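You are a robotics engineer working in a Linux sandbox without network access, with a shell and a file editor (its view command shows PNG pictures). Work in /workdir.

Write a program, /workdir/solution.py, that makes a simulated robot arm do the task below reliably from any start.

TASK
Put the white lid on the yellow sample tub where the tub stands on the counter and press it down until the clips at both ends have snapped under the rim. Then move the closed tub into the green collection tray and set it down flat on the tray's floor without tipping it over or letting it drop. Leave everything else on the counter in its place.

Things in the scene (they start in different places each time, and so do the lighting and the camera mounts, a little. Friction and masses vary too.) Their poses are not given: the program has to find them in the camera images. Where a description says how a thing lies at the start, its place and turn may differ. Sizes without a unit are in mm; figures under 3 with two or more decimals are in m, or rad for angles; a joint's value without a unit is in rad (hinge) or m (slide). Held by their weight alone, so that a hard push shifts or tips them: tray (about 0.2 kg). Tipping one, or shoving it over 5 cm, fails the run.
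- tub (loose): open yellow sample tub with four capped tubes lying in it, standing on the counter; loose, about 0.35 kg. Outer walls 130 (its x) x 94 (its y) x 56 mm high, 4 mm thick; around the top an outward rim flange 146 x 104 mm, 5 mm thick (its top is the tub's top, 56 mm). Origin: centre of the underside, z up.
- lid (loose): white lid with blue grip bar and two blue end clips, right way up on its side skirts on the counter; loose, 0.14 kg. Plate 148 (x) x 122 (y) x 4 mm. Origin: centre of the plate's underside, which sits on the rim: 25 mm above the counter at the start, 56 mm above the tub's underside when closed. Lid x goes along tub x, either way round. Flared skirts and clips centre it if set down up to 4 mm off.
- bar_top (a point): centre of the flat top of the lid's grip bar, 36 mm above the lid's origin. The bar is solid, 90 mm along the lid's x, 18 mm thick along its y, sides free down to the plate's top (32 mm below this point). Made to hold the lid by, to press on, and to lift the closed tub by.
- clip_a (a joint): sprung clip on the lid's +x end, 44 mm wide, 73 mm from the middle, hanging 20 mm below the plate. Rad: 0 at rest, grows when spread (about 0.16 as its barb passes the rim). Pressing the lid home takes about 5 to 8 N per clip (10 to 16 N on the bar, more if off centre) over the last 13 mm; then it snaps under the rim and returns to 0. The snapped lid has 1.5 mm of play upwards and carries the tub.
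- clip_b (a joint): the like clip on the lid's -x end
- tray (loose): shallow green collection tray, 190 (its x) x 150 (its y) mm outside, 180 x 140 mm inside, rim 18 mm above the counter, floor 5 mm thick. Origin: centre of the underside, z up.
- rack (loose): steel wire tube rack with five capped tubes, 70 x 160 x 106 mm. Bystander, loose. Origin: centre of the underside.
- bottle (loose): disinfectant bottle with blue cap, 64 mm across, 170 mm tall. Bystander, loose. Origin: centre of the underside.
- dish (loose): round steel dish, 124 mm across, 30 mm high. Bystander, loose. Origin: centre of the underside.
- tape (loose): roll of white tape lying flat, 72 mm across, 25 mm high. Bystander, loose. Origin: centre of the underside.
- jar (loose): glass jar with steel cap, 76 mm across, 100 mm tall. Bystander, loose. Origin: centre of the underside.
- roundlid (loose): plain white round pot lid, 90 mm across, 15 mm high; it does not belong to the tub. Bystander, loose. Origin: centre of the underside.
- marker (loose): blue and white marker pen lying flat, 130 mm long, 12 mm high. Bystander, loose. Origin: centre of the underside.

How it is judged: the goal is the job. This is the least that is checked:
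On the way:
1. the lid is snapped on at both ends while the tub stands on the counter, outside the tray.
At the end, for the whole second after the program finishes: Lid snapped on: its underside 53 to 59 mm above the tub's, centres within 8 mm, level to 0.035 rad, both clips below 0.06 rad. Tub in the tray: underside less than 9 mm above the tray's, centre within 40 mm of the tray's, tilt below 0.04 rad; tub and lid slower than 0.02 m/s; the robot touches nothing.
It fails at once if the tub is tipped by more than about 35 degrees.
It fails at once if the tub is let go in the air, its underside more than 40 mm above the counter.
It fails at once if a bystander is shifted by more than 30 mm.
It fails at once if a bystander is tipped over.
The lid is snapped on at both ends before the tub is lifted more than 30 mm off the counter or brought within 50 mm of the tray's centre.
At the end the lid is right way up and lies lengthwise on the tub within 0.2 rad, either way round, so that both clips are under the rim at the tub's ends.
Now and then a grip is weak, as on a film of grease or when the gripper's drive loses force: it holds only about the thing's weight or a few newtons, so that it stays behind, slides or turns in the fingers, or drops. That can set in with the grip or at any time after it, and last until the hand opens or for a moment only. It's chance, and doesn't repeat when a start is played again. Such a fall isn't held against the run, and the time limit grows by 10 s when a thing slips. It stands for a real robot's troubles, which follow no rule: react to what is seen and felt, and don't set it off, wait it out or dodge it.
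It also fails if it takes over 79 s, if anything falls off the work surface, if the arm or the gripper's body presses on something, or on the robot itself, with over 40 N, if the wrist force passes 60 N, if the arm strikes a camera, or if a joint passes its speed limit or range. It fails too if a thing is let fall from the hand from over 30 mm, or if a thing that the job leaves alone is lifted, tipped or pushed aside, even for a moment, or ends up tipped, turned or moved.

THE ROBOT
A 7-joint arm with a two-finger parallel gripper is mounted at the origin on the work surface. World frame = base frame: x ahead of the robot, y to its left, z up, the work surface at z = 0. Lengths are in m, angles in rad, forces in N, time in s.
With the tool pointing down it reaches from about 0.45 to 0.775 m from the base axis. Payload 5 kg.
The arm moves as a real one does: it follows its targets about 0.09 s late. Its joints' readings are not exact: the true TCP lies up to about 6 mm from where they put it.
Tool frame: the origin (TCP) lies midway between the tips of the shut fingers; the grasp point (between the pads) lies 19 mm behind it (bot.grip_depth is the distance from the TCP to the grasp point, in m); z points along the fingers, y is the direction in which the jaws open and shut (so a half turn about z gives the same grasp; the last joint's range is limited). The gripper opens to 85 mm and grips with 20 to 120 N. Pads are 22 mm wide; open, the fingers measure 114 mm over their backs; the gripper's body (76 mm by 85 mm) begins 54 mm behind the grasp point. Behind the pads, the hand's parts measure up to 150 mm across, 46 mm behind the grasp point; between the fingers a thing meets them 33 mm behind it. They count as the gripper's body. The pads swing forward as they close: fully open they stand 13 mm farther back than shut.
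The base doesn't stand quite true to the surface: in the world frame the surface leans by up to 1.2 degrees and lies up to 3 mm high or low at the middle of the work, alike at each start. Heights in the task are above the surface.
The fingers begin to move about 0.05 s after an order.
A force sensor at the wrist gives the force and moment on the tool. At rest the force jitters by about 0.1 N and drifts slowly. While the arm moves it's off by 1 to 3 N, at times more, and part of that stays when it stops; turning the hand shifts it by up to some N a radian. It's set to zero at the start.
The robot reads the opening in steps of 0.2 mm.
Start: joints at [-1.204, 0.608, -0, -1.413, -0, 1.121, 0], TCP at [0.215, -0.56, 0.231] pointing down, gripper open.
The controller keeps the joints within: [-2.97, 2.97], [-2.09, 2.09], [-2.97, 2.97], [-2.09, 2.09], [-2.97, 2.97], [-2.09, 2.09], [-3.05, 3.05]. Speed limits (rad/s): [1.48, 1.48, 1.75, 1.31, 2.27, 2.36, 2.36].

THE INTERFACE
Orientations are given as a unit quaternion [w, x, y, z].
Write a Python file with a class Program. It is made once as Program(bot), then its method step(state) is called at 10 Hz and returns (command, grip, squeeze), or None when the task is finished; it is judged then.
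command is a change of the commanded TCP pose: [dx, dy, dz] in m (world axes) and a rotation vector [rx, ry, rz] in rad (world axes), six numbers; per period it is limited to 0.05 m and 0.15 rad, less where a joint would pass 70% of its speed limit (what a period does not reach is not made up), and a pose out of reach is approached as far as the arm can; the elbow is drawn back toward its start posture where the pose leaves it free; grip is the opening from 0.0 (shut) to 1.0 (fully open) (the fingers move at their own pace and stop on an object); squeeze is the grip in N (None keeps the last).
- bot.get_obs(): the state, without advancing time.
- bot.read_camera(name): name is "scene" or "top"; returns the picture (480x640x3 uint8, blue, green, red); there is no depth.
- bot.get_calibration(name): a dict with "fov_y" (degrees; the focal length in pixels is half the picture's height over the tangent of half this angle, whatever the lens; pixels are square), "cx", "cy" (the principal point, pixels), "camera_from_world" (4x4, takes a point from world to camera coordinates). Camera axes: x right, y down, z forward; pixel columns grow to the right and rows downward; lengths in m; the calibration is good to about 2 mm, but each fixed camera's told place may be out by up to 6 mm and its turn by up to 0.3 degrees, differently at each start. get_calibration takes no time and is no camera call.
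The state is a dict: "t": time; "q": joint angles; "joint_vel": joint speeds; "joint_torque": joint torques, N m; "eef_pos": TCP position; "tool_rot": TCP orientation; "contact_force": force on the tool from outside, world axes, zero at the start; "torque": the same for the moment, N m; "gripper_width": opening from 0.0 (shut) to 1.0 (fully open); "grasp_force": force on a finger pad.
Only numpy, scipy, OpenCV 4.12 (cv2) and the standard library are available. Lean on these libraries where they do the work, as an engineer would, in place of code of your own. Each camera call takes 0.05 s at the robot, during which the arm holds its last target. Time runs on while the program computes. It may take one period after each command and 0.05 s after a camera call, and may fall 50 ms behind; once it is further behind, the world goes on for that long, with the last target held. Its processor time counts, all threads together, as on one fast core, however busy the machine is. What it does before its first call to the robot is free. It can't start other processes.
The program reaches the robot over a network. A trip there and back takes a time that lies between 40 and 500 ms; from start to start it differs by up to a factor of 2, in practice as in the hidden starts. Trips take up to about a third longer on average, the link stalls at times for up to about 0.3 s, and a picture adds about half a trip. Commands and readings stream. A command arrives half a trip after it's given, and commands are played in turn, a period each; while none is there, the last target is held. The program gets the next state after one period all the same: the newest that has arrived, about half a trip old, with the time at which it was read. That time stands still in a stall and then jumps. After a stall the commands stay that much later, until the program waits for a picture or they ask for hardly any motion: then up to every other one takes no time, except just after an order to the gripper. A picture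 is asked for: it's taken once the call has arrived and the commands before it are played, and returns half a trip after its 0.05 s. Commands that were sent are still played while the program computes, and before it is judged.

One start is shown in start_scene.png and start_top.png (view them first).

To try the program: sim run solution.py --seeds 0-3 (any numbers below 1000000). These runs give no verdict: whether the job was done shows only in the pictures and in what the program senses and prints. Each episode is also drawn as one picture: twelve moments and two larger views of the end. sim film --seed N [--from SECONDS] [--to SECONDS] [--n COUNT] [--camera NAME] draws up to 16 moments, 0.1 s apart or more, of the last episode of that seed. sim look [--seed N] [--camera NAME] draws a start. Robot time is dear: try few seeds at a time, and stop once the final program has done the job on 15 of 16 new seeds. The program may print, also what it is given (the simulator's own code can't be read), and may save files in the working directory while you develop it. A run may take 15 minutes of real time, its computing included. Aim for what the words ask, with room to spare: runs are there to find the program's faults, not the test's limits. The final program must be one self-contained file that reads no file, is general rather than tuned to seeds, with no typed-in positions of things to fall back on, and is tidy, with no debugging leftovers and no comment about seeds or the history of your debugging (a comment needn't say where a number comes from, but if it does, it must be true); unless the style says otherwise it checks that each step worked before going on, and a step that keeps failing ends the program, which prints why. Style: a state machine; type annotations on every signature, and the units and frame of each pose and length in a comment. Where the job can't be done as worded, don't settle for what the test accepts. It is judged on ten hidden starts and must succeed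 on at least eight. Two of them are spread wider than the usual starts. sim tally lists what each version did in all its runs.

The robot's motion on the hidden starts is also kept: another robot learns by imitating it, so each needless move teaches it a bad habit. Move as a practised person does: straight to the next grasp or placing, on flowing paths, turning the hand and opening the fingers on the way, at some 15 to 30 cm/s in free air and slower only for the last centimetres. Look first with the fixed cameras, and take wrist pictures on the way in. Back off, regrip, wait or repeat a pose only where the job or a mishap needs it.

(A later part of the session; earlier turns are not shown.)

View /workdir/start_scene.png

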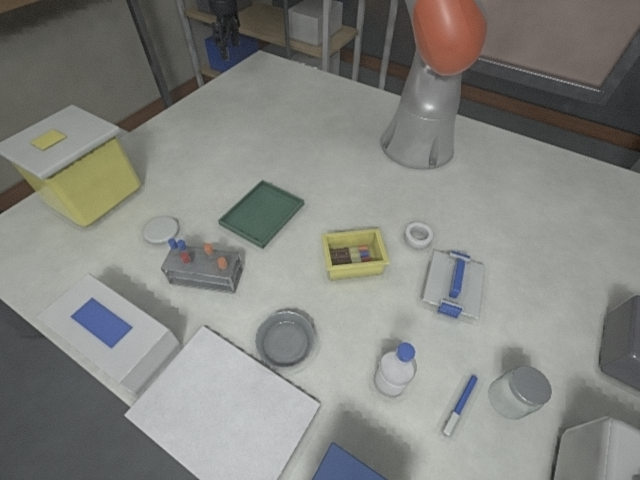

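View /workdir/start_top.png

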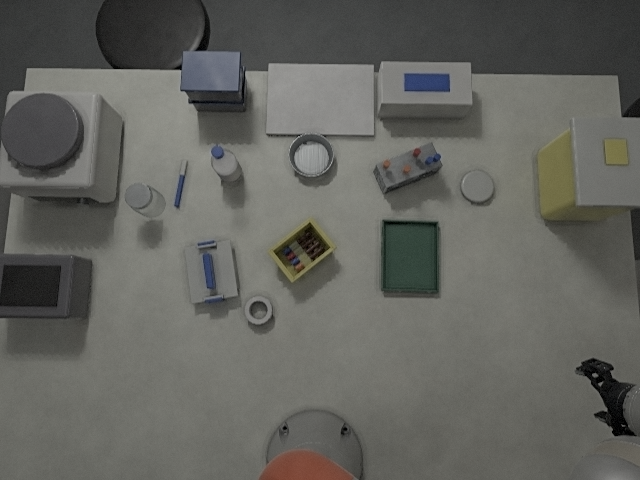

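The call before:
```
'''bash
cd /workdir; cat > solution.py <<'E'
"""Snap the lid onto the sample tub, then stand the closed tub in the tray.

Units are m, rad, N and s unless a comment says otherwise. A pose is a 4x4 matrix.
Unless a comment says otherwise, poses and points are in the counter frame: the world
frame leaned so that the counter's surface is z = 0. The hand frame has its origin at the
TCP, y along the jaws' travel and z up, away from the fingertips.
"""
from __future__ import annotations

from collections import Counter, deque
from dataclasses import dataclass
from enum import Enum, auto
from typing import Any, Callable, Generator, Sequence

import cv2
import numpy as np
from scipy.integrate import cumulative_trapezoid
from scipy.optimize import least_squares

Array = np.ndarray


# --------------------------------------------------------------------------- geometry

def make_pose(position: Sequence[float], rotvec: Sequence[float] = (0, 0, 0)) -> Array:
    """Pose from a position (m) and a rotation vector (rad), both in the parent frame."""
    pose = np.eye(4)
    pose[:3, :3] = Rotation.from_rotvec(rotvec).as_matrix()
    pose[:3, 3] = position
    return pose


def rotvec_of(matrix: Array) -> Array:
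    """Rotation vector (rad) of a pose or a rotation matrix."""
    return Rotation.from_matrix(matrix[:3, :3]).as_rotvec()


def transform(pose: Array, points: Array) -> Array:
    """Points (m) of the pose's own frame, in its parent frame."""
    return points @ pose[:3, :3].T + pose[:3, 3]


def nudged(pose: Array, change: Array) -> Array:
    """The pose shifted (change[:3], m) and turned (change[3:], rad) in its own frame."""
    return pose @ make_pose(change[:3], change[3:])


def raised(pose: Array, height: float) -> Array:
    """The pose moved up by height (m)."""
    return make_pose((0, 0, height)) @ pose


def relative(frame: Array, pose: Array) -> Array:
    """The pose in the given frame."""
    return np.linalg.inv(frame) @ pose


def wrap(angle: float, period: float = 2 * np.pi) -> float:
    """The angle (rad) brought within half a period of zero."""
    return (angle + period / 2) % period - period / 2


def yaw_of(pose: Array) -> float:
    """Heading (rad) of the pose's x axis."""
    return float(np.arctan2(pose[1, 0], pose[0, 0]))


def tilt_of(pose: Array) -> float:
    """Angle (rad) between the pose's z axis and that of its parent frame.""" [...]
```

View /tmp/a.png

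```text
   res px*10 [-0.2 -2.5  1.1 -2.4  0.1  1.7 -0.8  2.5 -0.1  0.1  0.1  0.8]
0 0.18 [0.97, 0.97, 0.62, 0.86, 0.93, 0.94] [array([486.8,  13. ]), array([392.3, 239.8]), array([ 390.4, -433.1])]
FAILED
1 0.07 [0.97, 0.94, 0.54] [array([0., 0.]), array([0., 0.]), array([0., 0.])]
   res px*10 [-1.2 -3.8  0.8 -3.9 -0.8  1.  -1.1  0.6  1.8  2.5  0.7  2.3]
2 0.16 [0.97, 0.97, 0.7, 0.82, 0.83, 0.97] [array([648.4,  96.2]), array([ 417.7, -402.8]), array([554.6, 352.8])]
   res px*10 [-0.9 -0.6 -0.3 -1.   0.9  0.7  0.7  1.   0.  -0.2  0.1 -0.4]
3 0.15 [0.98, 0.97, 0.65, 0.76, 0.98, 0.97] [array([541.4,  60.5]), array([443. , 257.7]), array([ 385. , -332.5])]
   res px*10 [-0.7 -4.5  1.6 -4.7  0.4  1.7  0.2  2.8 -0.1  2.7 -0.8  2.5]
4 0.17 [0.97, 0.94, 0.6, 0.87, 0.98, 0.93] [array([579., -69.]), array([ 445.4, -327.8]), array([527.5, 367.6])]
   res px*10 [ 1.9 -2.   2.8  0.   1.7  0.6  1.   0.7 -4.7  1.5 -4.5 -0.5]
5 0.17 [0.98, 0.97, 0.68, 0.79, 0.98, 0.98] [array([ 560.1, -332.9]), array([399.2, 454.4]), array([434.5,  48.6])]
FAILED
6 0.18 [0.96, 0.98, 0.73, 0.84, 0.96, 0.49] [array([0., 0.]), array([0., 0.]), array([0., 0.])]
   res px*10 [-0.1 -1.5  0.4 -1.4 -0.1  0.8 -0.6  0.8  0.4  0.5  0.1  1.1]
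7 0.18 [0.97, 0.99, 0.66, 0.8, 0.94, 0.94] [array([520.4, 112.4]), array([444., 434.]), array([ 485.1, -401.4])]
   res px*10 [-1.  -0.7 -0.6 -1.  -0.1 -0.2 -0.1 -0.5  1.2  1.   0.5  1.5]
8 0.19 [0.97, 0.95, 0.7, 0.9, 0.97, 0.8] [array([378.2, 304.8]), array([ 475.7, -392.5]), array([595.9,  41.1])]
   res px*10 [ 0.  -0.9  0.4 -0.6  0.3  1.5 -0.4  2.1 -0.3 -1.1  0.5 -1.4]
9 0.18 [0.95, 0.98, 0.56, 0.76, 0.88, 0.93] [array([530.9, 415.7]), array([461.2,  63.5]), array([ 441., -369.])]
   res px*10 [-0.3 -4.5  1.8 -4.9  0.4  1.3 -0.   1.3 -0.   3.1 -1.3  3.3]
10 0.18 [0.98, 0.97, 0.7, 0.8, 0.93, 0.92] [array([ 574.3, -112.4]), array([396.5, 438.1]), array([ 546.9, -317.6])]
FAILED
11 0.16 [0.97, 0.97, 0.71, 0.85, 0.94, 0.37] [array([0., 0.]), array([0., 0.]), array([0., 0.])]
```

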